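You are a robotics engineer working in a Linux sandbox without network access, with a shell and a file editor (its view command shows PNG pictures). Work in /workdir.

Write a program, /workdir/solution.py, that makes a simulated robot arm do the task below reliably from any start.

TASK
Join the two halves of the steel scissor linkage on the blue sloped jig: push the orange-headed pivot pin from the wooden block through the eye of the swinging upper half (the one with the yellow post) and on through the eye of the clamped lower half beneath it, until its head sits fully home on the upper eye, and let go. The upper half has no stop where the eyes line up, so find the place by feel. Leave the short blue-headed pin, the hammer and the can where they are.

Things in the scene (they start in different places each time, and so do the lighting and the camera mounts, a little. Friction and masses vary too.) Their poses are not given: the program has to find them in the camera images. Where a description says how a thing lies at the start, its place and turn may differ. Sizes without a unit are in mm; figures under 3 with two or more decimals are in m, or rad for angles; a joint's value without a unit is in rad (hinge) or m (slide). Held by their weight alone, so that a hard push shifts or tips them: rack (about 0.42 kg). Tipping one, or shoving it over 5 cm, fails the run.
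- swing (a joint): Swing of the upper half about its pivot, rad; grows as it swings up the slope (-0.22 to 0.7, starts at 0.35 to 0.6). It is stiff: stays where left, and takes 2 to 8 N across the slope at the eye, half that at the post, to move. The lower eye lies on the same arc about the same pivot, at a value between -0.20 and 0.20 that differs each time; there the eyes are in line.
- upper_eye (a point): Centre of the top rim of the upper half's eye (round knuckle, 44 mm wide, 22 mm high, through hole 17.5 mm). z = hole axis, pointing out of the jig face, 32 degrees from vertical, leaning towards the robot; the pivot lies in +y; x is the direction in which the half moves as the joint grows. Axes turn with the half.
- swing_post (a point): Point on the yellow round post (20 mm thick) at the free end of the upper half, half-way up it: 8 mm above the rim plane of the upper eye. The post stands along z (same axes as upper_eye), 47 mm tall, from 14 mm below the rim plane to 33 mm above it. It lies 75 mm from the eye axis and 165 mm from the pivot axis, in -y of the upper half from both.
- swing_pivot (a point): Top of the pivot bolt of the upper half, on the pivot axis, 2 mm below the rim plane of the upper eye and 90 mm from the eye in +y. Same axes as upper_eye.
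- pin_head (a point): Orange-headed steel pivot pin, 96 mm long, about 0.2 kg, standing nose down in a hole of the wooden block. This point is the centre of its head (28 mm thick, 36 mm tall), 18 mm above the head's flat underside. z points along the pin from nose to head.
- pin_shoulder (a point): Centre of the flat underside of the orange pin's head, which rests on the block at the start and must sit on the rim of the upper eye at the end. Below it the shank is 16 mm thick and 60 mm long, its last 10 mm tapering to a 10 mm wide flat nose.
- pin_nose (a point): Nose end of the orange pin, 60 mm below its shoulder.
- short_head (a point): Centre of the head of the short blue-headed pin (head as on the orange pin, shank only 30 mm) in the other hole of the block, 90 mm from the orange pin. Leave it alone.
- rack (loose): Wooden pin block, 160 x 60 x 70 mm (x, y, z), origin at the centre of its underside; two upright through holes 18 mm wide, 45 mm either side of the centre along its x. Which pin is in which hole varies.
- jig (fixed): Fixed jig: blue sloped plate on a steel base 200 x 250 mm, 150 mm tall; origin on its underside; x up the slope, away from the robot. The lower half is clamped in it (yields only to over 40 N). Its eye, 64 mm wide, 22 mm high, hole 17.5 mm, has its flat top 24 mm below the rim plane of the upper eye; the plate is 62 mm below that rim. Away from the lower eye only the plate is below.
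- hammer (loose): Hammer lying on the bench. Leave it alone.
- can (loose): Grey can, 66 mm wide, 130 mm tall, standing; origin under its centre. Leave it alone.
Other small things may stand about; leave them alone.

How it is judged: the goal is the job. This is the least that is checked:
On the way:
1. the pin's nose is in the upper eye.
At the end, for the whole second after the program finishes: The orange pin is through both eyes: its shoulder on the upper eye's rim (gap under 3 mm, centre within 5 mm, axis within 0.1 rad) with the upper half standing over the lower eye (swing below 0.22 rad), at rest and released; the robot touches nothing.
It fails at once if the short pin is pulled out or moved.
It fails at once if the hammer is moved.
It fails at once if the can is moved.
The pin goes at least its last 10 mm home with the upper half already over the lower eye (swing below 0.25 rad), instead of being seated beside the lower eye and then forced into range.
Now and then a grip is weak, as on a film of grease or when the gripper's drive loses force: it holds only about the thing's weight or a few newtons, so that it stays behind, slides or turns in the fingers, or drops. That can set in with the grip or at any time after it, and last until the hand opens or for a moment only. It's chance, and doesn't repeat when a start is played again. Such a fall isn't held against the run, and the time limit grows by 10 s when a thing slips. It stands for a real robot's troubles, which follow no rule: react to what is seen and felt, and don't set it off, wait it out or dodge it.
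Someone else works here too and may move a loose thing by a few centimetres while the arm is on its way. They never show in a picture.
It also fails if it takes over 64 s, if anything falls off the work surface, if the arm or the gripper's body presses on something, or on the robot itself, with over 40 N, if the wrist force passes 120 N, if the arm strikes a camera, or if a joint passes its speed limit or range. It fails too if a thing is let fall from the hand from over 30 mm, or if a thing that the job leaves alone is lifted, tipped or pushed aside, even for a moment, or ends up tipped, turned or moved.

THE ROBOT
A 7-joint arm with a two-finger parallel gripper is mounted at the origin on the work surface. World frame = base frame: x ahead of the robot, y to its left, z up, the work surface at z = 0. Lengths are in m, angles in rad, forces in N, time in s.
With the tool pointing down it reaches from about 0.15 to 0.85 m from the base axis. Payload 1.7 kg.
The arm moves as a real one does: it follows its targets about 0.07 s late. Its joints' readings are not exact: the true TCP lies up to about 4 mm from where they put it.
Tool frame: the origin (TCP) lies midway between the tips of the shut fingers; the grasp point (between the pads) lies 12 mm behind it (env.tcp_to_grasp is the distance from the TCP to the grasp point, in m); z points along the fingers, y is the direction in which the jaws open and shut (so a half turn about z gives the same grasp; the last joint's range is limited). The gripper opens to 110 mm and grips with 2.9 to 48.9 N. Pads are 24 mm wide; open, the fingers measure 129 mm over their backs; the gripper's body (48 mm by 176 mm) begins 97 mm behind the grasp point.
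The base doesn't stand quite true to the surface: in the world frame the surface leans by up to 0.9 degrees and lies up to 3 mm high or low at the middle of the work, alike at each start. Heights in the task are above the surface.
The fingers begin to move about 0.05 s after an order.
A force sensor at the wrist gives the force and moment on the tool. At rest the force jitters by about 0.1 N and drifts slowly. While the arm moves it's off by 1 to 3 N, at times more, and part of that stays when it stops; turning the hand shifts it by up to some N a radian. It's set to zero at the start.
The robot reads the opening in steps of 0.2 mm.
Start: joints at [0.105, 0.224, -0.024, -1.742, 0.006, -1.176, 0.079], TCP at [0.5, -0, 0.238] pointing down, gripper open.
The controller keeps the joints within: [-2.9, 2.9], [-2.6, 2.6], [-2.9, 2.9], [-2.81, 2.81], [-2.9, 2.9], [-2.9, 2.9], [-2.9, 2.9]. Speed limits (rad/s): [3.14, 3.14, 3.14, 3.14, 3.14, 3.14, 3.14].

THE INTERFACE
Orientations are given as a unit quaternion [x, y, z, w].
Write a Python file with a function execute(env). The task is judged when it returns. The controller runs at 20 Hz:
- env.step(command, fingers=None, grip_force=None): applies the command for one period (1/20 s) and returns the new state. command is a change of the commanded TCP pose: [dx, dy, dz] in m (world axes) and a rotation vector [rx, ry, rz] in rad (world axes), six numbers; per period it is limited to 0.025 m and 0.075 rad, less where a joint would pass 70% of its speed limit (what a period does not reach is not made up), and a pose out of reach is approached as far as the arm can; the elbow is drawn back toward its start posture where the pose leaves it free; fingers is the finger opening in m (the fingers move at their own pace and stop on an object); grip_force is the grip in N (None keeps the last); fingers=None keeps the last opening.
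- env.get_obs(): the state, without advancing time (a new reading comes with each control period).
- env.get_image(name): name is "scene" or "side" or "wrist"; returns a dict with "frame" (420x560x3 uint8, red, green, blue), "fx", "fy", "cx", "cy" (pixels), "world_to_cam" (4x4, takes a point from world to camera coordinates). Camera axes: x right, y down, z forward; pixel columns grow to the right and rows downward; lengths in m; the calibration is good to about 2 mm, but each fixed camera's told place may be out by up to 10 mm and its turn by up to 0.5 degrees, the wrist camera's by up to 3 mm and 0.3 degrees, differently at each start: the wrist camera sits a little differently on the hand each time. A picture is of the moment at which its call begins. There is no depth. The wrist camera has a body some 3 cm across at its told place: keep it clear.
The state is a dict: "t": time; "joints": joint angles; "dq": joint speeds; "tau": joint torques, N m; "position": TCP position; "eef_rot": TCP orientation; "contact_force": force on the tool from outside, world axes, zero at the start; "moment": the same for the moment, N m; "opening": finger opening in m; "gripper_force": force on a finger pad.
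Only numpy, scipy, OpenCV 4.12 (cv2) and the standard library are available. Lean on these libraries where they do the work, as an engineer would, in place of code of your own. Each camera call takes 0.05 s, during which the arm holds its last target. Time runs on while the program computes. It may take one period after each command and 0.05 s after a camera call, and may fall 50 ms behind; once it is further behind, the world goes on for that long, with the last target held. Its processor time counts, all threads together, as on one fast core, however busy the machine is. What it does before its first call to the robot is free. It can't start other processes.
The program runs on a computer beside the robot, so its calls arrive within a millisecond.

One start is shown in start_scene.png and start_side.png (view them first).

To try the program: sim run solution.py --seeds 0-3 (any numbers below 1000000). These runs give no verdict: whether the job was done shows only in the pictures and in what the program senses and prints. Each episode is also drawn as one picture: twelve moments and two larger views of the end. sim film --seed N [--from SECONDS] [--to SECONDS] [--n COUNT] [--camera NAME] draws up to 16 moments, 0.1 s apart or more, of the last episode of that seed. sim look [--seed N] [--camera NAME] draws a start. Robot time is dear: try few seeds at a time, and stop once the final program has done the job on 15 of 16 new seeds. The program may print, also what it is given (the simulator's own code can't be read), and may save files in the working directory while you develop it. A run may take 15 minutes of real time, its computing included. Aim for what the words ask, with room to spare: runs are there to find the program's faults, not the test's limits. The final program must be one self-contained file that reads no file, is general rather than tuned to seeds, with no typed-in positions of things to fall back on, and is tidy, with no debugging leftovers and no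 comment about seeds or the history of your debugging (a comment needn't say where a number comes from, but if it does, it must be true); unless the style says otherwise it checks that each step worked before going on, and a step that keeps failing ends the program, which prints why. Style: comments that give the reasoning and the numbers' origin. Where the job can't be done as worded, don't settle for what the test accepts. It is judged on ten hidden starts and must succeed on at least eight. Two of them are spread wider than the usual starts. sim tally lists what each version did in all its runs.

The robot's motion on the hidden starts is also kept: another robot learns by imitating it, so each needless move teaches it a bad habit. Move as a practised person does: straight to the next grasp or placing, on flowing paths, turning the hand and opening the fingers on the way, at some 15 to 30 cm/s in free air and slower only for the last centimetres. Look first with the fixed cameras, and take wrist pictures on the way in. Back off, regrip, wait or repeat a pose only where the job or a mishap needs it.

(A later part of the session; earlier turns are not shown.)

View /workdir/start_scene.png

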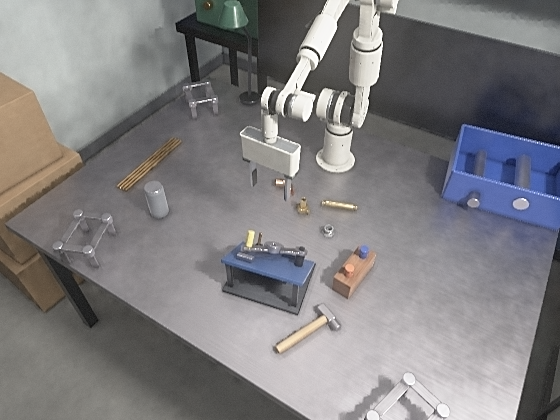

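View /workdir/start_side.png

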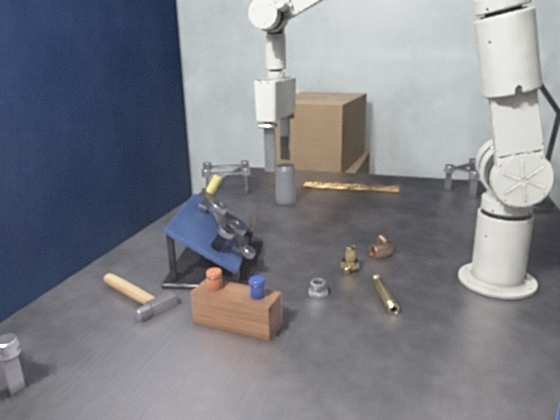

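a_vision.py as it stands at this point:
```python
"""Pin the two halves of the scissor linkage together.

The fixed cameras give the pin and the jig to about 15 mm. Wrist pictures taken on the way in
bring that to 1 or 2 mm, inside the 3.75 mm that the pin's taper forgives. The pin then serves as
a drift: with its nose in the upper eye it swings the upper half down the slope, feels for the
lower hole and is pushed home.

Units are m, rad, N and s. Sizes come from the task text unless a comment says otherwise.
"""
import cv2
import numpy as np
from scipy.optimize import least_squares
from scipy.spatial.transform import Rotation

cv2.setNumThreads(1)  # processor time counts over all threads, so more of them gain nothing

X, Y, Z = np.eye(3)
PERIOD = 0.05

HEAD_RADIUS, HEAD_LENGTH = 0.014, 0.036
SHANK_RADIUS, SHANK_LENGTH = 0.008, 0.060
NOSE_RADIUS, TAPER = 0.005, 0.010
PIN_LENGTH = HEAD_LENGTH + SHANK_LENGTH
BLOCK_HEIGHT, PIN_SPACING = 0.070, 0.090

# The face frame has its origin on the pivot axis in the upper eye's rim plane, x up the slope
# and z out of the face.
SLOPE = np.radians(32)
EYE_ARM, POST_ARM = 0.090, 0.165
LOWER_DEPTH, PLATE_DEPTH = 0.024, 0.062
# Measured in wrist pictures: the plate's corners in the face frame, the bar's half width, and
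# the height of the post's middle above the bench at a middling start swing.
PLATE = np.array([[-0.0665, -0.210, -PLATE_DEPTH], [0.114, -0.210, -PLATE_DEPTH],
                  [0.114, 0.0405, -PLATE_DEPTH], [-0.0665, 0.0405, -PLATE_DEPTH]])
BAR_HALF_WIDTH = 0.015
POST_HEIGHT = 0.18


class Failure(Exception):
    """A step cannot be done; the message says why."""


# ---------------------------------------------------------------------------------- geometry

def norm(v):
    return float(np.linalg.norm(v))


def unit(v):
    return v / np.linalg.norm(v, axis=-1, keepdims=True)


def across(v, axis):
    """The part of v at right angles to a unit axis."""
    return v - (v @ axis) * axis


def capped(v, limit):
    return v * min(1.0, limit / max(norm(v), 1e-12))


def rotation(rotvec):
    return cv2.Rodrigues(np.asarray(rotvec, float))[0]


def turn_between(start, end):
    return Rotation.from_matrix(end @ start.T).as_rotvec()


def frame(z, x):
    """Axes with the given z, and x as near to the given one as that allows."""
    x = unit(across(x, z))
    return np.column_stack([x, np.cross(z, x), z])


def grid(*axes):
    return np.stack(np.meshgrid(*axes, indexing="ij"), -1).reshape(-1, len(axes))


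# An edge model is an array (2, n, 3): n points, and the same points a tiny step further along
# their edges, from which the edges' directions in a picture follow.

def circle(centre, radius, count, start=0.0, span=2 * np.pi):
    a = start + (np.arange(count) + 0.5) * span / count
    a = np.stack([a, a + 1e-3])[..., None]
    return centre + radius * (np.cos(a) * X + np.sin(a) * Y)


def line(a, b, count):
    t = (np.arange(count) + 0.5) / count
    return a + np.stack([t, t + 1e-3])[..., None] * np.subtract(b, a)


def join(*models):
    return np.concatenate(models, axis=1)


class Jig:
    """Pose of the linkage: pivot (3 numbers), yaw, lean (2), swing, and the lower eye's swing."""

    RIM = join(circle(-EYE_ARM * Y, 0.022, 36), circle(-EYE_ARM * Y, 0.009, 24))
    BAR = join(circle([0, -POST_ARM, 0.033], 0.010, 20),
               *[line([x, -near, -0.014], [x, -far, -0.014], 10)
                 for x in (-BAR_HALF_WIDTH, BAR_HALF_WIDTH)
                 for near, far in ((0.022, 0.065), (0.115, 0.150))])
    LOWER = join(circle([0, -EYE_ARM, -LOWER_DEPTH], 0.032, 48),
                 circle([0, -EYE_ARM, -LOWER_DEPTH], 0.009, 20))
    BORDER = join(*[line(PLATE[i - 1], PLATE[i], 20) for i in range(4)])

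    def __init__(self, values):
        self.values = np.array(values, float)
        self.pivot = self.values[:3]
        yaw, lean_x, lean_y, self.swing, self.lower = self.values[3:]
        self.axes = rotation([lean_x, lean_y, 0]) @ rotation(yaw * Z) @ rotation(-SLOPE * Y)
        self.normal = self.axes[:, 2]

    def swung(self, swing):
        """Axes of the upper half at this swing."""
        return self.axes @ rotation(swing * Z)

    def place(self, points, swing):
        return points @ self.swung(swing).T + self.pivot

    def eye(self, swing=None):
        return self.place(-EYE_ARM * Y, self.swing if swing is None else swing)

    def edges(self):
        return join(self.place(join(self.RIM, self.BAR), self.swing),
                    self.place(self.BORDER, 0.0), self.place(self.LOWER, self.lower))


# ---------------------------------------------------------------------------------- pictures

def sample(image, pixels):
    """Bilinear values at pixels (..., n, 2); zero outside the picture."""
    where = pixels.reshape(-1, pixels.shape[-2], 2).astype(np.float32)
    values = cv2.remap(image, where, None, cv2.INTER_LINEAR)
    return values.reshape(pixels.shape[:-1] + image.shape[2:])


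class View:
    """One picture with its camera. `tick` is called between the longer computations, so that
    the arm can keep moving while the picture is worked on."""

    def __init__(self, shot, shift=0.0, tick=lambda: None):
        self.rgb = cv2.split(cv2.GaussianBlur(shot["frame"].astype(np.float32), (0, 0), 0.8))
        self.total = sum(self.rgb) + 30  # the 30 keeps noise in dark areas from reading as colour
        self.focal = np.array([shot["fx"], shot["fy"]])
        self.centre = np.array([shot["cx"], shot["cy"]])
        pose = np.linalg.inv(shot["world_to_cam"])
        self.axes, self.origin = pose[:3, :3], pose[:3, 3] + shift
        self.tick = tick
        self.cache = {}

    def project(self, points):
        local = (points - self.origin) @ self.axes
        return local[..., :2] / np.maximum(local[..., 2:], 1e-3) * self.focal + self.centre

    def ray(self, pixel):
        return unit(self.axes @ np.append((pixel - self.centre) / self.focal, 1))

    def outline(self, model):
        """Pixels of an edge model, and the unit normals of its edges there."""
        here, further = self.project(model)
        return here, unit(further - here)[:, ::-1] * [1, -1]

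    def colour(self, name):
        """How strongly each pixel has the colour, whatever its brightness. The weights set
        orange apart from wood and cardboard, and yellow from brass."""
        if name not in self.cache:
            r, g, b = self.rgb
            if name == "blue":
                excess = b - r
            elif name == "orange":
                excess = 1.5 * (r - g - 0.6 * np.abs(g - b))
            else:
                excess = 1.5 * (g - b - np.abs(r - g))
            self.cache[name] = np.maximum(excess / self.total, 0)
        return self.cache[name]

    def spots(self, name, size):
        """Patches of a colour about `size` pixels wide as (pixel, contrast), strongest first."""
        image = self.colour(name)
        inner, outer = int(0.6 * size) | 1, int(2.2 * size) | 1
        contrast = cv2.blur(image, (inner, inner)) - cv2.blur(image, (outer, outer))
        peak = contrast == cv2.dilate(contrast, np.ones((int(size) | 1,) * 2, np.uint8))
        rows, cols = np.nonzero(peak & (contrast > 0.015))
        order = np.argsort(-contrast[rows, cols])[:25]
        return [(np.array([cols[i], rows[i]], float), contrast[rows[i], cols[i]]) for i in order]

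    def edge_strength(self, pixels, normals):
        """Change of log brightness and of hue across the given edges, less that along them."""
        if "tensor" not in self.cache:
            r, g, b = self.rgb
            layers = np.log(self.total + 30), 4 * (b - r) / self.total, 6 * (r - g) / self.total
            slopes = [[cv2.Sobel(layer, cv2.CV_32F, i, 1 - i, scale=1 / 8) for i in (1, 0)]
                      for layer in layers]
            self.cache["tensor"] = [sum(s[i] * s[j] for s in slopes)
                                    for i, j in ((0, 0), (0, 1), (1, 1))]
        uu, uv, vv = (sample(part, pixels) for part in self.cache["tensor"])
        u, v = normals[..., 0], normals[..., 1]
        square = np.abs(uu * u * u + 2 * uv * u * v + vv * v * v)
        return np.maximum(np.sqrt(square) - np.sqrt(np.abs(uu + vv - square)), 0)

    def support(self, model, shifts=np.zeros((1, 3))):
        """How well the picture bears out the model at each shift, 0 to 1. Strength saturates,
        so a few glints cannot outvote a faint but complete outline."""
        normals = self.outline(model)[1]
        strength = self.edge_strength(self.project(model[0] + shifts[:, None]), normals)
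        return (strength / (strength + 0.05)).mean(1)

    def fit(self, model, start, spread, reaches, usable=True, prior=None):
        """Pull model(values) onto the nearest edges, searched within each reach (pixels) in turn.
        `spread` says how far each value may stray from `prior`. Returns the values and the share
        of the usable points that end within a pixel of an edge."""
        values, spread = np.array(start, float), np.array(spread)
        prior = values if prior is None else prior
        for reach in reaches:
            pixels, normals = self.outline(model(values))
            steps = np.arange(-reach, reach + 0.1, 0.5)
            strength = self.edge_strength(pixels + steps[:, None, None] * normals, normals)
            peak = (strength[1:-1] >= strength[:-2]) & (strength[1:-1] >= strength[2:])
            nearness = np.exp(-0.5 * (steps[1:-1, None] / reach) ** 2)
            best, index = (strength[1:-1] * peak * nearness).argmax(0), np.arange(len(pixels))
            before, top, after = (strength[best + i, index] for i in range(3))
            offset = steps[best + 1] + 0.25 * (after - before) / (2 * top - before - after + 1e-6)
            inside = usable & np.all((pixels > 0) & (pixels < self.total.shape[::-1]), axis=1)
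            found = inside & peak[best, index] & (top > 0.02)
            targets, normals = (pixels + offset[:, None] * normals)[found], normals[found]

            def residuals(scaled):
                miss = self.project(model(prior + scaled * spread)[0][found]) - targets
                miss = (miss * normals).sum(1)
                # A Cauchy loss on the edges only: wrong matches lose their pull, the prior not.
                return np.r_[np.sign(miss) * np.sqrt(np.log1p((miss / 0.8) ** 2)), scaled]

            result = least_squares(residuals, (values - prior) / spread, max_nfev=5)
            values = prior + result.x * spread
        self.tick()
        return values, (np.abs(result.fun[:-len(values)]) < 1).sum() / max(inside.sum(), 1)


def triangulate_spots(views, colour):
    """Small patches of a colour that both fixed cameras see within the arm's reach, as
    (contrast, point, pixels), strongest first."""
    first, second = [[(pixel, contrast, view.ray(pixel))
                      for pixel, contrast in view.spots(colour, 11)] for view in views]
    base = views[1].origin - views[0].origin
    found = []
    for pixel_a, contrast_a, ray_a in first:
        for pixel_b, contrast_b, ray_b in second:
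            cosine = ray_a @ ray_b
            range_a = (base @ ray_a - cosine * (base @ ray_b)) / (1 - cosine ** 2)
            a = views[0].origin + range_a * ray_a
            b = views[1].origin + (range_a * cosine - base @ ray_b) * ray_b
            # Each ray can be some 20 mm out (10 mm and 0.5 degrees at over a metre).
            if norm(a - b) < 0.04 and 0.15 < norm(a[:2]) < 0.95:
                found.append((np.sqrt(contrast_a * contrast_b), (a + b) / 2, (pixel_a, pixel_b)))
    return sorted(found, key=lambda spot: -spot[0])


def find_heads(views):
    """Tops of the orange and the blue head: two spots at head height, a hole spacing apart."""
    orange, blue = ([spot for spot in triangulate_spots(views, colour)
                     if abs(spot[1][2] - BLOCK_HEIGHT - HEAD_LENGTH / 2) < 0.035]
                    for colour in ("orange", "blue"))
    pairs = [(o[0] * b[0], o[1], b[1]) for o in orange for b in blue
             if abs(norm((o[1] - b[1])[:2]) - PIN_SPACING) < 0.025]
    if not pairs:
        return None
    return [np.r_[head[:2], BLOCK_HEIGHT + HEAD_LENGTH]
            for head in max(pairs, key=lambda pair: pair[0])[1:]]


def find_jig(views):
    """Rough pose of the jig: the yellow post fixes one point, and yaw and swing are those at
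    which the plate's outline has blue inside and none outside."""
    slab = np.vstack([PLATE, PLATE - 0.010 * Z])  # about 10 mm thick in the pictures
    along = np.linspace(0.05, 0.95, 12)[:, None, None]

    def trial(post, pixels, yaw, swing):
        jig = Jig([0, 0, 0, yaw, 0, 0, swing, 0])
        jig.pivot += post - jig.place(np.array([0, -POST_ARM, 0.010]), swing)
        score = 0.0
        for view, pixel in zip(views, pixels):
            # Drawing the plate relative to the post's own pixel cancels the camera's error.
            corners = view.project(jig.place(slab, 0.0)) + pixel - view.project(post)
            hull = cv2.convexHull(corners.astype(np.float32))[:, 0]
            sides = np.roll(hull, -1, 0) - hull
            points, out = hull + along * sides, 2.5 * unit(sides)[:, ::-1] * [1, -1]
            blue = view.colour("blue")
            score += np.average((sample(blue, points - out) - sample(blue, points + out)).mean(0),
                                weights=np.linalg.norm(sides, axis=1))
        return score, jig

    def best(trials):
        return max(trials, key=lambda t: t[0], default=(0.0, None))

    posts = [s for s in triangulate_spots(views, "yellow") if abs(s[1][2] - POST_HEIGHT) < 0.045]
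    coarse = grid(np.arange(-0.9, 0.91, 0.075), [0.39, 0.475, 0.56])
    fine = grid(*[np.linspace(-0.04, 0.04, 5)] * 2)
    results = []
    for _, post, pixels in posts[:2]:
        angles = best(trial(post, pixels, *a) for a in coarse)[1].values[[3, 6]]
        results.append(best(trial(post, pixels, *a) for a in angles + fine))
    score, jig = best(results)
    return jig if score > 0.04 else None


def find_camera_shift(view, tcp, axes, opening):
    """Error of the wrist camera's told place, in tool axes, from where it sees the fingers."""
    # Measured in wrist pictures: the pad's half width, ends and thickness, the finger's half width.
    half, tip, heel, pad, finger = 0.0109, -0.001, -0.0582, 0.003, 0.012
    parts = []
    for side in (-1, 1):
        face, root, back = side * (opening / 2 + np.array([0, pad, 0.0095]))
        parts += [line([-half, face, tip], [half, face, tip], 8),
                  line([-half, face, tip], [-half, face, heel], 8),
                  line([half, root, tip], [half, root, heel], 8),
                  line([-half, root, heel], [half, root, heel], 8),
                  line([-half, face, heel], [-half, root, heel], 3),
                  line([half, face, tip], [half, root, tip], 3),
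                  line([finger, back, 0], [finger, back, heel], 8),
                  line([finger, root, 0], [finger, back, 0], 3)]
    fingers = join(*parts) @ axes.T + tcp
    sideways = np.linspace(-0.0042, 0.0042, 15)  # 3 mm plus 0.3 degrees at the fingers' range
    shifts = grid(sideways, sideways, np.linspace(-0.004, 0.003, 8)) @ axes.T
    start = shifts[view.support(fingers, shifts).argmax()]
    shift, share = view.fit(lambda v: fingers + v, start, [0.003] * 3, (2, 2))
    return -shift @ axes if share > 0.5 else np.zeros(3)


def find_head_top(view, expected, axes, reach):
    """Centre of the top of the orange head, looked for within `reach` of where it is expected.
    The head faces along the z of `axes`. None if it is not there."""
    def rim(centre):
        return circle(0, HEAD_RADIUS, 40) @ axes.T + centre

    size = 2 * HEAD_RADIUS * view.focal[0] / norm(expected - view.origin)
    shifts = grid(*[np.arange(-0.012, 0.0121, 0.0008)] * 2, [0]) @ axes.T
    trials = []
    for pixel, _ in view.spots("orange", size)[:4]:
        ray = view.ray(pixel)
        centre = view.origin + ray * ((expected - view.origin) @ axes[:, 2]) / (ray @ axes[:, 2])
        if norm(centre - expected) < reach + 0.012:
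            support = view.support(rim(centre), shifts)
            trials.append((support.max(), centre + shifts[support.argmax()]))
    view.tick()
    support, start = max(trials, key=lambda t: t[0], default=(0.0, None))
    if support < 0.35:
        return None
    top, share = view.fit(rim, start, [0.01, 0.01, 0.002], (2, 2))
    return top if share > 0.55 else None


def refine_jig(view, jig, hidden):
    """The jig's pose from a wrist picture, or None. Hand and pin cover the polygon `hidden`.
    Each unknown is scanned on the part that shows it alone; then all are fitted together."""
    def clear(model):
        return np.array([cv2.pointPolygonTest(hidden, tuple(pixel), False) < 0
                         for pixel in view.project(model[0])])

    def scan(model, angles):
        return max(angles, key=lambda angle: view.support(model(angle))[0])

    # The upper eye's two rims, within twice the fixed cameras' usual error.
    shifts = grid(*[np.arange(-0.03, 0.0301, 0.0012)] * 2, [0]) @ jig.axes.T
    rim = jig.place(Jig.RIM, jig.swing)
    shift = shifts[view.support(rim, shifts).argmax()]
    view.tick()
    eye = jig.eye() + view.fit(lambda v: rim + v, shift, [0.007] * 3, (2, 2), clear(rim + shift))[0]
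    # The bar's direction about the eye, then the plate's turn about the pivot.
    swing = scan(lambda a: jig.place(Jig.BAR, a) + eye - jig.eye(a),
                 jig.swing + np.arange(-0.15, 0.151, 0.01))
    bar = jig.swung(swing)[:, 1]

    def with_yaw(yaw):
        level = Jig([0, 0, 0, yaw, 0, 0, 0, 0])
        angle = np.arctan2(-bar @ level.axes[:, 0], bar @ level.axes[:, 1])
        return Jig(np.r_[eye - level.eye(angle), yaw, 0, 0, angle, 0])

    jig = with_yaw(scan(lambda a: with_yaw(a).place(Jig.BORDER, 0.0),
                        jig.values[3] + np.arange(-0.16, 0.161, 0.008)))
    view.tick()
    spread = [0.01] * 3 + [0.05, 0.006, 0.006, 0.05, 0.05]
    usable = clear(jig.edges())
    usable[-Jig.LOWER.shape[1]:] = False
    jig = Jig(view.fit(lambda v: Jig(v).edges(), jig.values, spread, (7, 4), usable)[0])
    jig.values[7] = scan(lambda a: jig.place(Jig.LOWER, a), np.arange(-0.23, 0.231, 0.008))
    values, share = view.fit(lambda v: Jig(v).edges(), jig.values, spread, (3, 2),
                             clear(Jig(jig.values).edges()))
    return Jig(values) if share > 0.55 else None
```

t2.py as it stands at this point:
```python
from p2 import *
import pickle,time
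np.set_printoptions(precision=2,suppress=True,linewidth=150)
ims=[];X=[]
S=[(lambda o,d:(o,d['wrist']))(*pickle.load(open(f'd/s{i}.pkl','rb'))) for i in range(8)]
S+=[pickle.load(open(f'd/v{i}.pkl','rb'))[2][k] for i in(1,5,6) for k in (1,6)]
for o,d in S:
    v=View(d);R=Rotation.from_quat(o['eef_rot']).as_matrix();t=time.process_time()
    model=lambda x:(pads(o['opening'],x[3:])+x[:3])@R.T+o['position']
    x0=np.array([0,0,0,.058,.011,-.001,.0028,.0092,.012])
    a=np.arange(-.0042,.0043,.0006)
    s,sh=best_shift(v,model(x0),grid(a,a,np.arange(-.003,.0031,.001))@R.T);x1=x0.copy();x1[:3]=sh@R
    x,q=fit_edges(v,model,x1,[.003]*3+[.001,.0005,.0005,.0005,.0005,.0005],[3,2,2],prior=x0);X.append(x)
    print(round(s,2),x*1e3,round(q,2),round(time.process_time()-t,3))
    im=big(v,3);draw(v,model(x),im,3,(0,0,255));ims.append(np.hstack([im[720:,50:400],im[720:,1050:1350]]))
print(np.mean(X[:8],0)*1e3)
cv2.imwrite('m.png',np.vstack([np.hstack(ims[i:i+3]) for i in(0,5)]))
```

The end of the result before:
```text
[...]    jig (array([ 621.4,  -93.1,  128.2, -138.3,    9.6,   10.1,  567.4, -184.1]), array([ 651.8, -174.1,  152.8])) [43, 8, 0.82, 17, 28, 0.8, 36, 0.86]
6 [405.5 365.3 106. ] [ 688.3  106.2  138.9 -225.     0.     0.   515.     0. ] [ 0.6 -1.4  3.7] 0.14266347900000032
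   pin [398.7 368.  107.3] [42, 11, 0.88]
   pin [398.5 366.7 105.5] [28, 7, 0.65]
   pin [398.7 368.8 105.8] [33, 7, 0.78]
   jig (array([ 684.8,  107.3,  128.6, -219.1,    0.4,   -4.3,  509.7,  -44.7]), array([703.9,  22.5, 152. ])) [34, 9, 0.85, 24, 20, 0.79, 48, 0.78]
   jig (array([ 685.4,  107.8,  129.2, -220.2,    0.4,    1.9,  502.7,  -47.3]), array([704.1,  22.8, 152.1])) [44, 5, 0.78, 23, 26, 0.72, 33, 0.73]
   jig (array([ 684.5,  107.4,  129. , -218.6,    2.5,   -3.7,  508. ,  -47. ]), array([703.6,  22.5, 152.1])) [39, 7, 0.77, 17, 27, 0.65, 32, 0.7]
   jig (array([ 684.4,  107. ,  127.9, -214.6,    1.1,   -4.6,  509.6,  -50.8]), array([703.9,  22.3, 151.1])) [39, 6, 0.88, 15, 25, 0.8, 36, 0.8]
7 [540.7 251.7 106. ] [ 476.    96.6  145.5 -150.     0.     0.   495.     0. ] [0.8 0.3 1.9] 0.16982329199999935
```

```bash
cd /workdir; cat > b_arm.py <<'E'


# ---------------------------------------------------------------------------------- the arm

def ease(u):
    """Share of a stroke done at share u of its time; the peak speed is 1.5 times the mean."""
    u = min(max(u, 0.0), 1.0)
    return u * u * (3 - 2 * u)


class Arm:
    """Moves the TCP as a sum of smooth strokes. Strokes that overlap in time round off corners,
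    and a correction from a picture is one more stroke, so the hand need not stop for it."""

    SPEED, TURN_RATE = 0.19, 0.7  # means over a stroke: the peaks are 0.29 m/s and 1.05 rad/s

    def __init__(self, env):
        self.env = env
        self.read(env.get_obs())
        self.target, self.target_axes = self.tcp.copy(), self.axes.copy()  # commanded so far
        self.goal, self.goal_axes = self.tcp.copy(), self.axes.copy()  # after all the strokes
        self.strokes = []
        self.clock = 0.0
        self.fingers = self.grip = None

    def read(self, state):
        self.state = state
        self.tcp, self.force = np.array(state["position"]), np.array(state["contact_force"])
        self.axes = Rotation.from_quat(state["eef_rot"]).as_matrix()
        self.opening = state["opening"]

    def send(self, move, turn=np.zeros(3)):
        self.target = self.target + move
        self.target_axes = rotation(turn) @ self.target_axes
        self.read(self.env.step(np.r_[move, turn], fingers=self.fingers, grip_force=self.grip))
        if not self.strokes:
            self.halt()

    def halt(self):
        self.strokes = []
        self.goal, self.goal_axes = self.target.copy(), self.target_axes.copy()

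    def stroke(self, goal, axes=None, seconds=0.3, delay=0.0):
        """Add a stroke from the present goal to a new one. Returns its duration."""
        axes = self.goal_axes if axes is None else axes
        move, turn = goal - self.goal, turn_between(self.goal_axes, axes)
        seconds = max(seconds, norm(move) / self.SPEED, norm(turn) / self.TURN_RATE)
        self.strokes.append((self.clock + delay, seconds, move, turn))
        self.goal, self.goal_axes = np.array(goal), axes
        return seconds

    def time_left(self):
        return max((start + seconds - self.clock for start, seconds, _, _ in self.strokes),
                   default=0.0)

    def tick(self):
        """One period along the strokes."""
        # The controller drops whatever would take a joint past 2.2 rad/s; slow down before that.
        self.clock += PERIOD * min(1.0, 1.6 / (np.abs(self.state["dq"]).max() + 1e-6)) ** 2
        place, axes = self.goal, self.goal_axes
        for start, seconds, move, turn in reversed(self.strokes):
            rest = 1 - ease((self.clock - start) / seconds)
            place, axes = place - rest * move, rotation(-rest * turn) @ axes
        self.strokes = [s for s in self.strokes if s[0] + s[1] > self.clock]
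        self.send(capped(place - self.target, 0.024),
                  capped(turn_between(self.target_axes, axes), 0.074))

    def run(self, leave=0.0, stop=lambda: False):
        """Follow the strokes until `leave` seconds of them remain. False if `stop` cut in."""
        while self.time_left() > leave:
            self.tick()
            if stop():
                self.halt()
                return False
        return True
E
cat > c_job.py <<'E'

class Job:
    def __init__(s,env):
        s.env=env;s.arm=Arm(env);s.shift=np.zeros(3)
    def look(s):
        a=s.arm;return View(s.env.get_image('wrist'),a.axes@s.shift,a.tick)
def execute(env):
    np.set_printoptions(precision=1,suppress=True,linewidth=170)
    J=Job(env);a=J.arm
    V=[View(env.get_image(n)) for n in('scene','side')]
    top,blue=find_heads(V);jig=find_jig(V)
    bar=-jig.swung(.25)[:,1];Rp=frame(-Z,unit(across(bar,Z))+X)
    v=J.look();tcp,axes,op=a.tcp,a.axes,a.opening
    T=a.stroke(top+.045*Z,Rp);a.fingers=.056
    J.shift=find_camera_shift(v,tcp,axes,op)
    a.run(.5)
    t=find_head_top(J.look(),top,np.eye(3),.08);print('top',t*1e3);top=t
    a.stroke(top+.045*Z,seconds=.45);a.stroke(top+.012*Z,seconds=.6,delay=.1);a.run(.2)
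    t=find_head_top(J.look(),top,np.eye(3),.08);print('top',t*1e3);top=t
    a.stroke(top+.012*Z,seconds=.2);a.stroke(top-.029*Z,seconds=.6);a.run(.05)
    a.fingers=0;a.grip=45
    for i in range(12):a.tick();print(a.opening,a.state['gripper_force'],a.force,(a.tcp-a.target)*1e3)
    J.look()
    a.stroke(a.goal+.15*Z,seconds=1.1);a.run(.6);J.look()
    n=jig.normal
    a.stroke(jig.eye()+.115*n,frame(-n,bar));a.run(.35)
    hid=np.float32([[190,255],[230,215],[270,215],[290,255],[320,420],[90,420]])
    jig=refine_jig(J.look(),jig,hid);print(jig.values*1e3,jig.eye()*1e3);n=jig.normal
    a.stroke(jig.eye()+.095*n,frame(-n,bar),.5);a.run(.1)
    jig=refine_jig(J.look(),jig,hid);print(jig.values*1e3,jig.eye()*1e3);n=jig.normal
    a.stroke(jig.eye()+.072*n,frame(-n,bar),.5);a.run()
    a.tick();a.tick();f0=a.force.copy()
    def rep(tag):
        print(tag,round(a.state['t'],2),'d',round(67-(a.tcp-jig.pivot)@n*1e3,1),'F',(a.force-f0)@jig.axes,'err',(a.tcp-a.target)@jig.axes*1e3,a.opening)
    def push(d,v):
        for i in range(80):
            f=a.force-f0;l=across(f,n)
            if f@n>8 or .067-(a.target-jig.pivot)@n>d:break
            a.send(-n*v*.05+capped((l-capped(l,1.5))*.00005,.001));rep('push')
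        for i in range(4):a.tick();rep('hold')
    push(.017,.025)
    s0=jig.swing;N=30
    for i in range(N):
        a.send(jig.eye(s0+(jig.lower-s0)*ease((i+1)/N))-jig.eye(s0+(jig.lower-s0)*ease(i/N)));rep('swing')
    push(.066,.025);J.look()
    a.fingers=.05
    for i in range(8):a.tick();rep('open')
    J.look()
    a.stroke(a.goal+.07*n,seconds=.6);a.run();J.look()
E
cat > rec.py <<'E'

_execute=execute
def execute(env):
    import pickle
    class P:
        tcp_to_grasp=env.tcp_to_grasp
        shots=[];log=[]
        def get_obs(s): return env.get_obs()
        def get_image(s,n):
            o=env.get_obs();i=env.get_image(n);s.shots.append((n,o,i));return i
        def step(s,c,fingers=None,grip_force=None):
            o=env.step(c,fingers=fingers,grip_force=grip_force);s.log.append((c,fingers,o));return o
    p=P()
    try:_execute(p)
    finally:
        k=int(abs([i for n,o,i in p.shots if n=='scene'][0]['world_to_cam'][0,3])*1e7)%100000
        print('rec',k);pickle.dump((p.shots,p.log),open(f'/workdir/d/r_{k}.pkl','wb'))
E
cat > go.sh <<'E'
cd /workdir; cat a_vision.py b_arm.py c_job.py > solution.py; cat solution.py rec.py > dbg.py
sim run dbg.py --seeds $1 | tee last.txt
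awk '/^seed [0-9]+:/{s=$2+0} /^ *rec /{system("mv d/r_"$2".pkl d/r"s".pkl")}' last.txt
E
cat > shots.py <<'E'
import pickle,sys,cv2,numpy as np
ims=[]
for s in sys.argv[1:]:
  for k,(n,o,i) in enumerate(pickle.load(open(f'd/r{s}.pkl','rb'))[0]):
    if k<3: continue
    m=i['frame'][:,:,::-1].copy();cv2.putText(m,f"{s} #{k} t={o['t']:.2f}",(5,20),0,.6,(0,255,0),2);ims.append(m)
c=4 if len(ims)>9 else 3
while len(ims)%c:ims.append(ims[0]*0)
cv2.imwrite('m.png',np.vstack([np.hstack(ims[i:i+c]) for i in range(0,len(ims),c)]))
E
sh go.sh 0; python3 shots.py 0
```

View /workdir/m.png

```text
seed 0: stopped at 1.50 s: the program stopped with an error, or used up its computing time (1.5 s)
  peaks (forces smoothed over 0.04 s; joint_speed as a share of its limit): {'wrist_N': 1.83, 'joint_speed': 0.32}
  printed:
    Traceback (most recent call last):
      File "/workdir/dbg.py", line 530, in execute
        try:_execute(p)
            ~~~~~~~~^^^
      File "/workdir/dbg.py", line 484, in execute
        t=find_head_top(J.look(),top,np.eye(3),.08);print('top',t*1e3);top=t
                                                                ~^~~~
    TypeError: unsupported operand type(s) for *: 'NoneType' and 'float'
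    rec 4452
seed 0 drawn, picture: /workdir/pics/film_12_0.png
1 run
```

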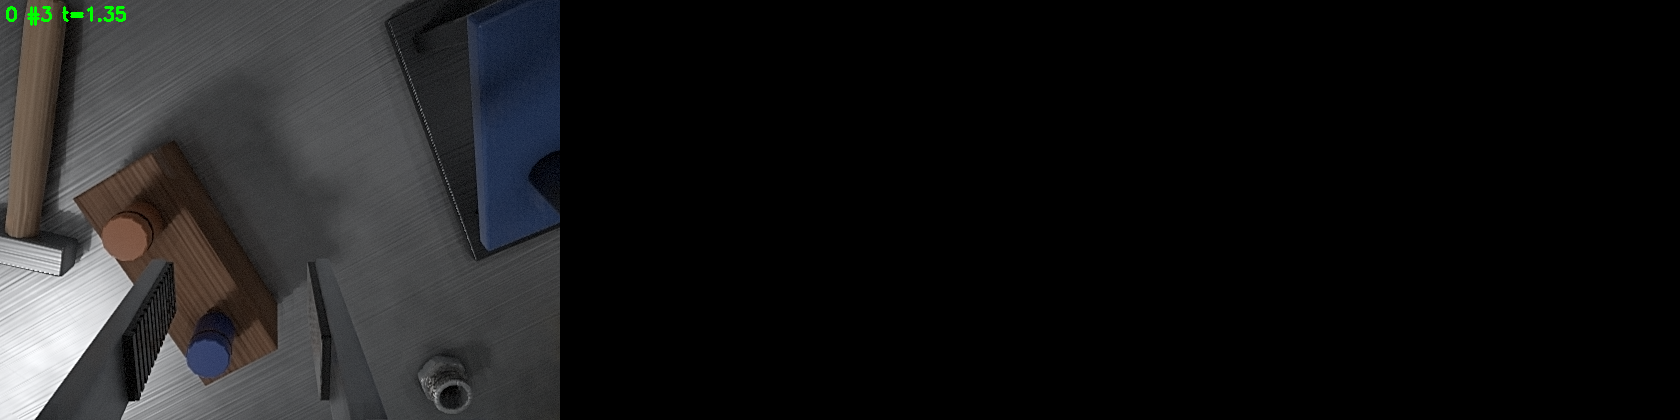

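```bash
cd /workdir; python3 - <<'E'
s=open('a_vision.py').read()
a=s.index('def find_head_top');b=s.index('def refine_jig')
s=s[:a]+'''def head_edges(view, top, axis):
    """The edges of a pin's head that this camera sees: top rim, both flanks, near bottom rim."""
    axes = frame(axis, view.origin - top)
    flank = np.arccos(min(HEAD_RADIUS / norm(across(view.origin - top, axis)), 0.9))
    ends = [HEAD_RADIUS * np.array([np.cos(a), np.sin(a), 0]) for a in (-flank, flank)]
    return join(circle(0, HEAD_RADIUS, 30),
                circle(-HEAD_LENGTH * Z, HEAD_RADIUS, 8, -flank, 2 * flank),
                *[line(end, end - HEAD_LENGTH * Z, 3) for end in ends]) @ axes.T + top


def find_head_top(view, expected, axis, reach):
    """Centre of the top of the orange head, looked for within `reach` of where it is expected,
    at right angles to its axis. None if it is not there."""
    plane = frame(axis, Y)
    shifts = grid(*[np.arange(-reach, reach, 0.0012)] * 2, [0]) @ plane.T
    # In glare the top is no more orange than the wood, so colour only rules places out.
    disc = circle(0, 0.7 * HEAD_RADIUS, 5)[0] @ plane.T + expected
    shifts = shifts[sample(view.colour("warm"), view.project(disc + shifts[:, None])).min(1) > 0.04]
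    view.tick()
    if not len(shifts):
        return None
    starts = expected + shifts[np.argsort(-view.support(head_edges(view, expected, axis), shifts))]
    top, share = view.fit(lambda v: head_edges(view, v, axis), starts[0], [0.005, 0.005, 0.002],
                          (3, 2))
    return top if share > 0.55 else None


'''+s[b:]
s=s.replace('''            elif name == "orange":''','''            elif name == "warm":
                excess = r - b
            elif name == "orange":''')
open('a_vision.py','w').write(s)
E
cat > t5.py <<'E'
from a_vision import *
import pickle,time
np.set_printoptions(precision=1,suppress=True,linewidth=170)
of=View.fit;os_=View.support
def fit(*a,**k):
    r=of(*a,**k);print('share',round(float(r[1]),2),end=' ');return r
def sup(v,m,sh):
    s=os_(v,m,sh);k=s.argmax();far=np.linalg.norm(sh-sh[k],axis=1)>.008;print(len(sh),'best %.2f rival %.2f'%(s[k],s[far].max()),end=' ');return s
View.fit=fit;View.support=sup
S=pickle.load(open('d/r0.pkl','rb'))[0];C=[(S[3][2],np.array([.6265,.279,.106]))]
for i in(1,5,6):
    j,p,sh,_=pickle.load(open(f'd/v{i}.pkl','rb'));C+=[(sh[k][1],np.r_[p[:2],.106]) for k in(0,1)]
for d,p in C:
    t=time.process_time();r=find_head_top(View(d),p,Z,.07);print(r is not None and r*1e3,time.process_time()-t)
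E
python3 t5.py; sed -i 's/a.run(.5)$/a.run(.3)/' c_job.py; sh go.sh 0; python3 shots.py 0
```

View /workdir/m.png

```text
2425 best 0.57 rival 0.36 share 0.57 [625.3 274.2 104. ] 0.07812874700000005
2409 best 0.60 rival 0.28 share 0.73 [395.5 190.7 103.8] 0.058934840000000044
2385 best 0.58 rival 0.26 share 0.66 [394.9 191.1 104.3] 0.060966131000000034
2672 best 0.63 rival 0.33 share 0.8 [521.7 390.9 105.5] 0.0595898319999999
2537 best 0.59 rival 0.30 share 0.75 [521.8 391.4 103.2] 0.06672111199999997
2753 best 0.56 rival 0.37 share 0.68 [397.2 371.1 105.2] 0.06713108199999995
2265 best 0.59 rival 0.31 share 0.73 [397.3 371.8 105.9] 0.07528672300000006
seed 0: stopped at 1.60 s: the program stopped with an error, or used up its computing time (1.6 s)
  peaks (forces smoothed over 0.04 s; joint_speed as a share of its limit): {'wrist_N': 0.95, 'joint_speed': 0.32}
  printed:
    /workdir/dbg.py:50: RuntimeWarning: invalid value encountered in divide
      return v / np.linalg.norm(v, axis=-1, keepdims=True)
    Traceback (most recent call last):
      File "/workdir/dbg.py", line 536, in execute
        try:_execute(p)
            ~~~~~~~~^^^
      File "/workdir/dbg.py", line 490, in execute
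        t=find_head_top(J.look(),top,np.eye(3),.08);print('top',t*1e3);top=t
      File "/workdir/dbg.py", line 349, in find_head_top
        shifts = grid(*[np.arange(-reach, reach, 0.0012)] * 2, [0]) @ plane.T
                 ~~~~~~~~~~~~~~~~~~~~~~~~~~~~~~~~~~~~~~~~~~~~~~~~~~~^~~~~~~~~
    ValueError: matmul: Input operand 1 has a mismatch in its core dimension 0, with gufunc signature (n?,k),(k,m?)->(n?,m?) (size 9 is different from 3)
    rec 4452
seed 0 drawn, picture: /workdir/pics/film_13_0.png
1 run
```

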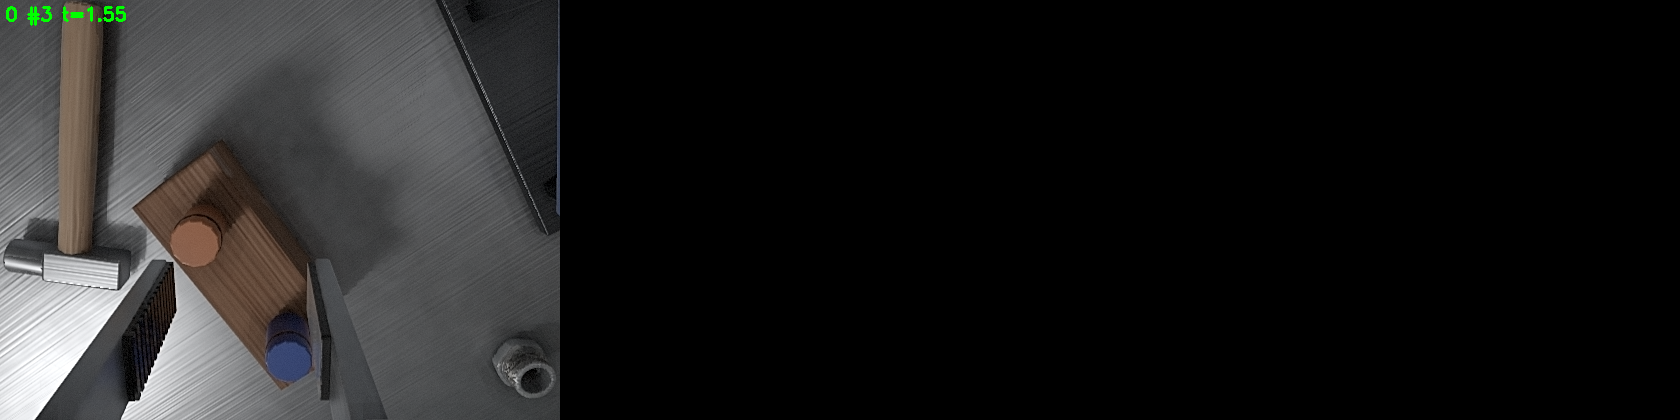

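```bash
cd /workdir; python3 - <<'E'
s=open('a_vision.py').read()
a=s.index('    starts = expected + shifts');b=s.index('def refine_jig')
s=s[:a]+'''    start = expected + shifts[view.support(head_edges(view, expected, axis), shifts).argmax()]
    top = view.fit(lambda v: head_edges(view, v, axis), start, [0.005, 0.005, 0.002], (3, 2))[0]
    # A head scores about 0.6, wood grain and the block's corners up to about 0.4.
    return top if view.support(head_edges(view, top, axis))[0] > 0.45 else None


'''+s[b:]
open('a_vision.py','w').write(s)
E
sed -i 's/np.eye(3),.08/Z,.06/' c_job.py; sh go.sh 0; python3 shots.py 0
```

View /workdir/m.png

```text
seed 0: ran (14.25 s)
  peaks (forces smoothed over 0.04 s; joint_speed as a share of its limit): {'wrist_N': 52.13, 'joint_speed': 0.32}
  printed:
    top [628.8 274.8 104.9]
    top [629.8 273.5 104.3]
    0.056069999999999995 0.0 [ 0.9 -1.3 -0.4] [-0.5 -0.2 -0.6]
    0.052509999999999994 0.0 [ 1.3 -0.8  0.2] [-0.3 -0.2 -0.8]
    0.046102 0.0 [ 1.5 -0.4 -0.2] [-0.2 -0.2 -0.8]
    0.038626 0.0 [ 1.5 -0.7 -0.5] [-0.2 -0.2 -0.8]
    0.030615999999999997 0.0 [ 1.3 -0.8 -0.2] [-0.1 -0.1 -0.8]
    0.027233999999999998 45.00271478842478 [ 1.3 -0.9 -0.6] [-0.1 -0.2 -0.8]
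    0.027233999999999998 44.99488096917048 [ 1.5 -0.7 -1.4] [-0.1 -0.2 -0.8]
    0.027233999999999998 44.99500764068216 [ 1.5 -0.8 -1.7] [-0.1 -0.1 -0.8]
    0.027233999999999998 44.99513109214604 [ 1.2 -0.8 -2. ] [-0.2 -0.1 -0.8]
    0.027233999999999998 44.994910665554926 [ 1.2 -0.7 -2. ] [-0.3 -0.1 -0.8]
    0.027233999999999998 44.99510781490244 [ 1.3 -0.5 -2.1] [-0.2 -0.1 -0.6]
    0.027233999999999998 44.99460508232005 [ 1.3 -0.7 -2.1] [-0.2 -0.1 -0.5]
    [ 505.1   42.4  131.5 -105.     4.3   -1.3  586.3   -9.5] [539.2 -36.7 157.6]
    [ 505.6   42.7  132.2 -106.1    6.2    3.3  583.9  -11.8] [539.6 -36.6 157.9]
    push 7.4 d -4.3 F [-0.2 -0.1  0.4] err [-0.2 -0.1  0.6] 0.027233999999999998
    push 7.45 d -4.1 F [-0.4  0.2  0.3] err [0.2 0.  1.6] 0.027233999999999998
    push 7.5 d -3.4 F [-0.1  0.   0.4] err [0.6 0.1 2.1] 0.027233999999999998
    push 7.55 d -2.2 F [ 0.1  0.2 -0.1] err [0.6 0.1 2.2] 0.027233999999999998
    push 7.6 d -0.9 F [-0.4 -0.1  0.1] err [0.5 0.  2.1] 0.027233999999999998
    push 7.65 d 0.5 F [-0.5 -0.9  0.9] err [ 0.4 -0.1  2. ] 0.027233999999999998
    push 7.7 d 1.8 F [-0.4 -0.7  1. ] err [ 0.4 -0.3  1.9] 0.027233999999999998
    push 7.75 d 3.1 F [-0.3 -1.3  2.1] err [ 0.3 -0.4  1.9] 0.027233999999999998
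    push 7.8 d 4.4 F [ 0.2 -1.4  2.3] err [ 0.3 -0.6  1.9] 0.027233999999999998
    push 7.85 d 5.7 F [ 0.4 -2.3  3. ] err [ 0.3 -0.8  1.8] 0.027233999999999998
    push 7.9 d 6.9 F [ 0.2 -2.5  4.1] err [ 0.2 -0.9  1.9] 0.027233999999999998
    push 7.95 d 8.2 F [ 0.1 -3.1  2.5] err [ 0.2 -0.9  1.8] 0.027233999999999998
    push 8.0 d 9.5 F [-0.1 -3.6  2.5] err [ 0.1 -0.9  1.7] 0.027233999999999998
    push 8.05 d 10.8 F [ 0.  -3.2  2. ] err [ 0.1 -0.8  1.7] 0.027233999999999998
    push 8.1 d 12.1 F [ 0.6 -3.4  2.7] err [ 0.1 -0.7  1.7] 0.027233999999999998
    push 8.15 d 13.3 F [-0.1 -4.1  2.8] err [ 0.1 -0.6  1.7] 0.027233999999999998
    push 8.2 d 14.6 F [ 0.  -3.7  3. ] err [ 0.1 -0.5  1.7] 0.027233999999999998
    push 8.25 d 15.8 F [ 0.5 -4.3  2.7] err [ 0.1 -0.4  1.7] 0.027233999999999998
    hold 8.3 d 17.0 F [ 0.9 -4.1  2.3] err [ 0.1 -0.4  0.5] 0.027233999999999998
    hold 8.35 d 17.6 F [ 0.8 -4.4  3. ] err [ 0.1 -0.4 -0.1] 0.027233999999999998
    hold 8.4 d 17.7 F [ 0.6 -4.3  2.8] err [ 0.1 -0.4 -0.2] 0.027233999999999998
    hold 8.45 d 17.7 F [ 0.6 -4.3  3.3] err [ 0.1 -0.3 -0.2] 0.027233999999999998
    swing 8.5 d 17.8 F [ 1.1 -4.2  3. ] err [ 0.2 -0.2 -0.3] 0.027233999999999998
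    swing 8.55 d 17.8 F [ 1.2 -4.3  3. ] err [ 0.6  0.1 -0.3] 0.027233999999999998
    swing 8.6 d 17.8 F [ 1.8 -4.1  2.8] err [ 1.2  0.5 -0.3] 0.027233999999999998
    swing 8.65 d 17.8 F [ 2.6 -4.1  1.3] err [ 2.   1.  -0.3] 0.027233999999999998
    swing 8.7 d 17.8 F [ 3.9 -3.2 -0.3] err [ 2.9  1.6 -0.3] 0.027233999999999998
    swing 8.75 d 17.7 F [ 5.7 -2.2 -1.8] err [ 3.9  2.3 -0.2] 0.027233999999999998
    swing 8.8 d 17.6 F [ 6.  -2.7 -2.4] err [ 4.7  2.8 -0.1] 0.027233999999999998
    swing 8.85 d 17.5 F [ 5.5 -3.3 -1.9] err [ 5.3  3.3 -0. ] 0.027233999999999998
    swing 8.9 d 17.4 F [ 6.3 -4.1 -1.6] err [5.8 3.6 0.1] 0.027233999999999998
    swing 8.95 d 17.4 F [ 5.3 -4.6 -0.6] err [6.2 3.5 0.1] 0.027233999999999998
    swing 9.0 d 17.3 F [ 6.7 -4.7  0.2] err [6.4 3.5 0.2] 0.027233999999999998
    swing 9.05 d 17.3 F [ 5.9 -5.1  0.5] err [6.5 3.3 0.2] 0.027233999999999998
    swing 9.1 d 17.3 F [ 5.8 -5.   0.5] err [6.6 3.2 0.2] 0.027233999999999998
    swing 9.15 d 17.3 F [ 6.7 -4.9  0.5] err [6.6 2.9 0.2] 0.027233999999999998
    swing 9.2 d 17.3 F [ 5.9 -5.7  0.6] err [6.5 2.8 0.2] 0.027233999999999998
    swing 9.25 d 17.3 F [ 5.8 -4.9  1.1] err [6.4 2.6 0.2] 0.027233999999999998
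    swing 9.3 d 17.3 F [ 5.1 -5.6  0.8] err [6.2 2.4 0.2] 0.027233999999999998
    swing 9.35 d 17.3 F [ 5.6 -5.4  0.8] err [6.  2.2 0.2] 0.027233999999999998
    swing 9.4 d 17.3 F [ 4.6 -5.6  2.6] err [5.7 2.  0.2] 0.027233999999999998
    swing 9.45 d 17.4 F [ 4.9 -5.   1.7] err [5.4 1.8 0.1] 0.027233999999999998
    swing 9.5 d 17.4 F [ 4.1 -5.3  1.7] err [5.  1.6 0.1] 0.027233999999999998
    swing 9.55 d 17.4 F [ 4.1 -5.4  0.9] err [4.6 1.4 0.1] 0.027233999999999998
    swing 9.6 d 17.5 F [ 5.3 -5.9  1.7] err [4.1 1.2 0. ] 0.027233999999999998
    swing 9.65 d 17.5 F [ 4.3 -5.8  0.9] err [ 3.6  0.9 -0. ] 0.027233999999999998
    swing 9.7 d 17.5 F [ 3.3 -4.7  0.6] err [ 3.1  0.6 -0. ] 0.027233999999999998
    swing 9.75 d 17.6 F [ 3.  -4.7  0.6] err [ 2.5  0.4 -0.1] 0.027233999999999998
    swing 9.8 d 17.6 F [ 2.8 -3.9  0.7] err [ 1.9  0.1 -0.1] 0.027233999999999998
    swing 9.85 d 17.6 F [ 2.8 -3.8  1.1] err [ 1.3  0.  -0.1] 0.027233999999999998
    swing 9.9 d 17.6 F [ 1.9 -3.7  1. ] err [ 0.7  0.  -0.1] 0.027233999999999998
    swing 9.95 d 17.6 F [ 2.  -3.9  0.9] err [ 0.1  0.  -0.1] 0.027233999999999998
    push 10.0 d 17.7 F [ 1.6 -4.   2. ] err [-0.3  0.1  1.1] 0.027233999999999998
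    push 10.05 d 18.0 F [ 0.4 -3.5  3. ] err [-0.4  0.1  2. ] 0.027233999999999998
    push 10.1 d 19.0 F [ 0.7 -3.6  2.6] err [-0.3  0.   2.3] 0.027233999999999998
    push 10.15 d 20.3 F [ 0.2 -2.8  2.1] err [-0.3  0.1  2.2] 0.027233999999999998
    push 10.2 d 21.8 F [ 0.  -3.1  2.2] err [-0.3  0.1  2. ] 0.027233999999999998
    push 10.25 d 23.2 F [-0.1 -3.3  2.8] err [-0.3  0.1  1.8] 0.027233999999999998
    push 10.3 d 24.5 F [ 1.  -3.6  2.5] err [-0.3  0.1  1.7] 0.027233999999999998
    push 10.35 d 25.9 F [ 0.6 -3.9  2.1] err [-0.3  0.2  1.6] 0.027233999999999998
    push 10.4 d 27.2 F [ 0.7 -3.1  2.8] err [-0.4  0.3  1.6] 0.027233999999999998
    push 10.45 d 28.5 F [ 0.7 -3.2  2.4] err [-0.4  0.4  1.5] 0.027233999999999998
    push 10.5 d 29.7 F [ 1.7 -4.2  3.3] err [-0.5  0.5  1.5] 0.027233999999999998
    push 10.55 d 31.0 F [ 1.9 -4.5  3.5] err [-0.5  0.8  1.5] 0.027233999999999998
    push 10.6 d 32.2 F [ 1.7 -4.1  2.9] err [-0.6  0.8  1.5] 0.027233999999999998
    push 10.65 d 33.5 F [ 1.6 -3.6  2.5] err [-0.5  0.8  1.5] 0.027233999999999998
    push 10.7 d 34.8 F [ 1.7 -3.   2.3] err [-0.5  0.8  1.5] 0.027233999999999998
    push 10.75 d 36.1 F [ 0.8 -2.8  2.3] err [-0.5  0.8  1.4] 0.027233999999999998
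    push 10.8 d 37.3 F [ 0.1 -2.3  1.7] err [-0.4  0.7  1.4] 0.027233999999999998
    push 10.85 d 38.6 F [-0.2 -1.1  0.6] err [-0.4  0.6  1.4] 0.027233999999999998
    push 10.9 d 39.9 F [ 0.5 -0.6  0.1] err [-0.3  0.4  1.4] 0.027233999999999998
    push 10.95 d 41.1 F [ 0.3 -0.5 -0.1] err [-0.4  0.2  1.4] 0.027233999999999998
    push 11.0 d 42.4 F [-0.2 -0.3 -0.3] err [-0.4  0.1  1.4] 0.027233999999999998
    push 11.05 d 43.6 F [ 0.3  0.1 -0.2] err [-0.4  0.   1.4] 0.027233999999999998
    push 11.1 d 44.8 F [-0.5 -0.7 -0.1] err [-0.4 -0.   1.4] 0.027233999999999998
    push 11.15 d 46.0 F [-0.9 -0.1  0.1] err [-0.3 -0.   1.5] 0.027233999999999998
    push 11.2 d 47.3 F [-1.1  0.3  0.1] err [-0.2 -0.   1.5] 0.027233999999999998
    push 11.25 d 48.5 F [-0.3  0.1  0.3] err [-0.2  0.   1.5] 0.027233999999999998
    push 11.3 d 49.7 F [-0.6 -0.6  0.6] err [-0.1 -0.   1.5] 0.027233999999999998
    push 11.35 d 50.9 F [-0.6 -0.2  0.4] err [-0.1  0.   1.6] 0.027233999999999998
    push 11.4 d 52.2 F [-0.4 -0.3 -0. ] err [-0.  -0.   1.6] 0.027233999999999998
    push 11.45 d 53.4 F [-0.7 -0.4 -0.5] err [-0.   0.   1.6] 0.027233999999999998
    push 11.5 d 54.7 F [-0.9 -0.2 -0.7] err [0.  0.  1.6] 0.027233999999999998
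    push 11.55 d 55.9 F [-0.4 -0.   0.2] err [ 0.  -0.   1.6] 0.027233999999999998
    push 11.6 d 56.8 F [-4.6  4.  47.7] err [ 0.1 -0.1  1.9] 0.027233999999999998
    hold 11.65 d 57.0 F [-6.7  5.3 60.2] err [ 0.2 -0.2  1.8] 0.027233999999999998
    hold 11.7 d 56.9 F [-6.5  4.1 50.7] err [ 0.2 -0.1  1.8] 0.027233999999999998
    hold 11.75 d 56.9 F [-5.8  3.5 46.5] err [ 0.2 -0.1  1.9] 0.027233999999999998
    hold 11.8 d 56.9 F [-5.7  3.6 45.5] err [ 0.2 -0.1  1.9] 0.027233999999999998
    open 11.9 d 56.9 F [-5.8  3.2 45.4] err [ 0.2 -0.1  1.9] 0.027233999999999998
    open 11.95 d 57.4 F [ 2.4 -0.7  1.6] err [1.2 0.2 1.3] 0.030615999999999997
    open 12.0 d 58.1 F [ 0.8 -0.3  1.3] err [1.6 0.4 0.7] 0.037202
    open 12.05 d 58.5 F [ 0.4 -0.1  1.3] err [1.5 0.4 0.3] 0.0445
    open 12.1 d 58.7 F [ 0.6 -0.2  1.5] err [1.2 0.3 0. ] 0.04806
    open 12.15 d 58.8 F [ 1.  -0.1  1.5] err [ 0.9  0.2 -0.1] 0.049305999999999996
    open 12.2 d 58.9 F [ 0.9 -0.3  1.9] err [ 0.6  0.1 -0.1] 0.049839999999999995
    open 12.25 d 58.9 F [0.7 0.2 1.7] err [ 0.5  0.  -0.1] 0.049839999999999995
    rec 4452
seed 0 drawn, picture: /workdir/pics/film_14_0.png
1 run
```

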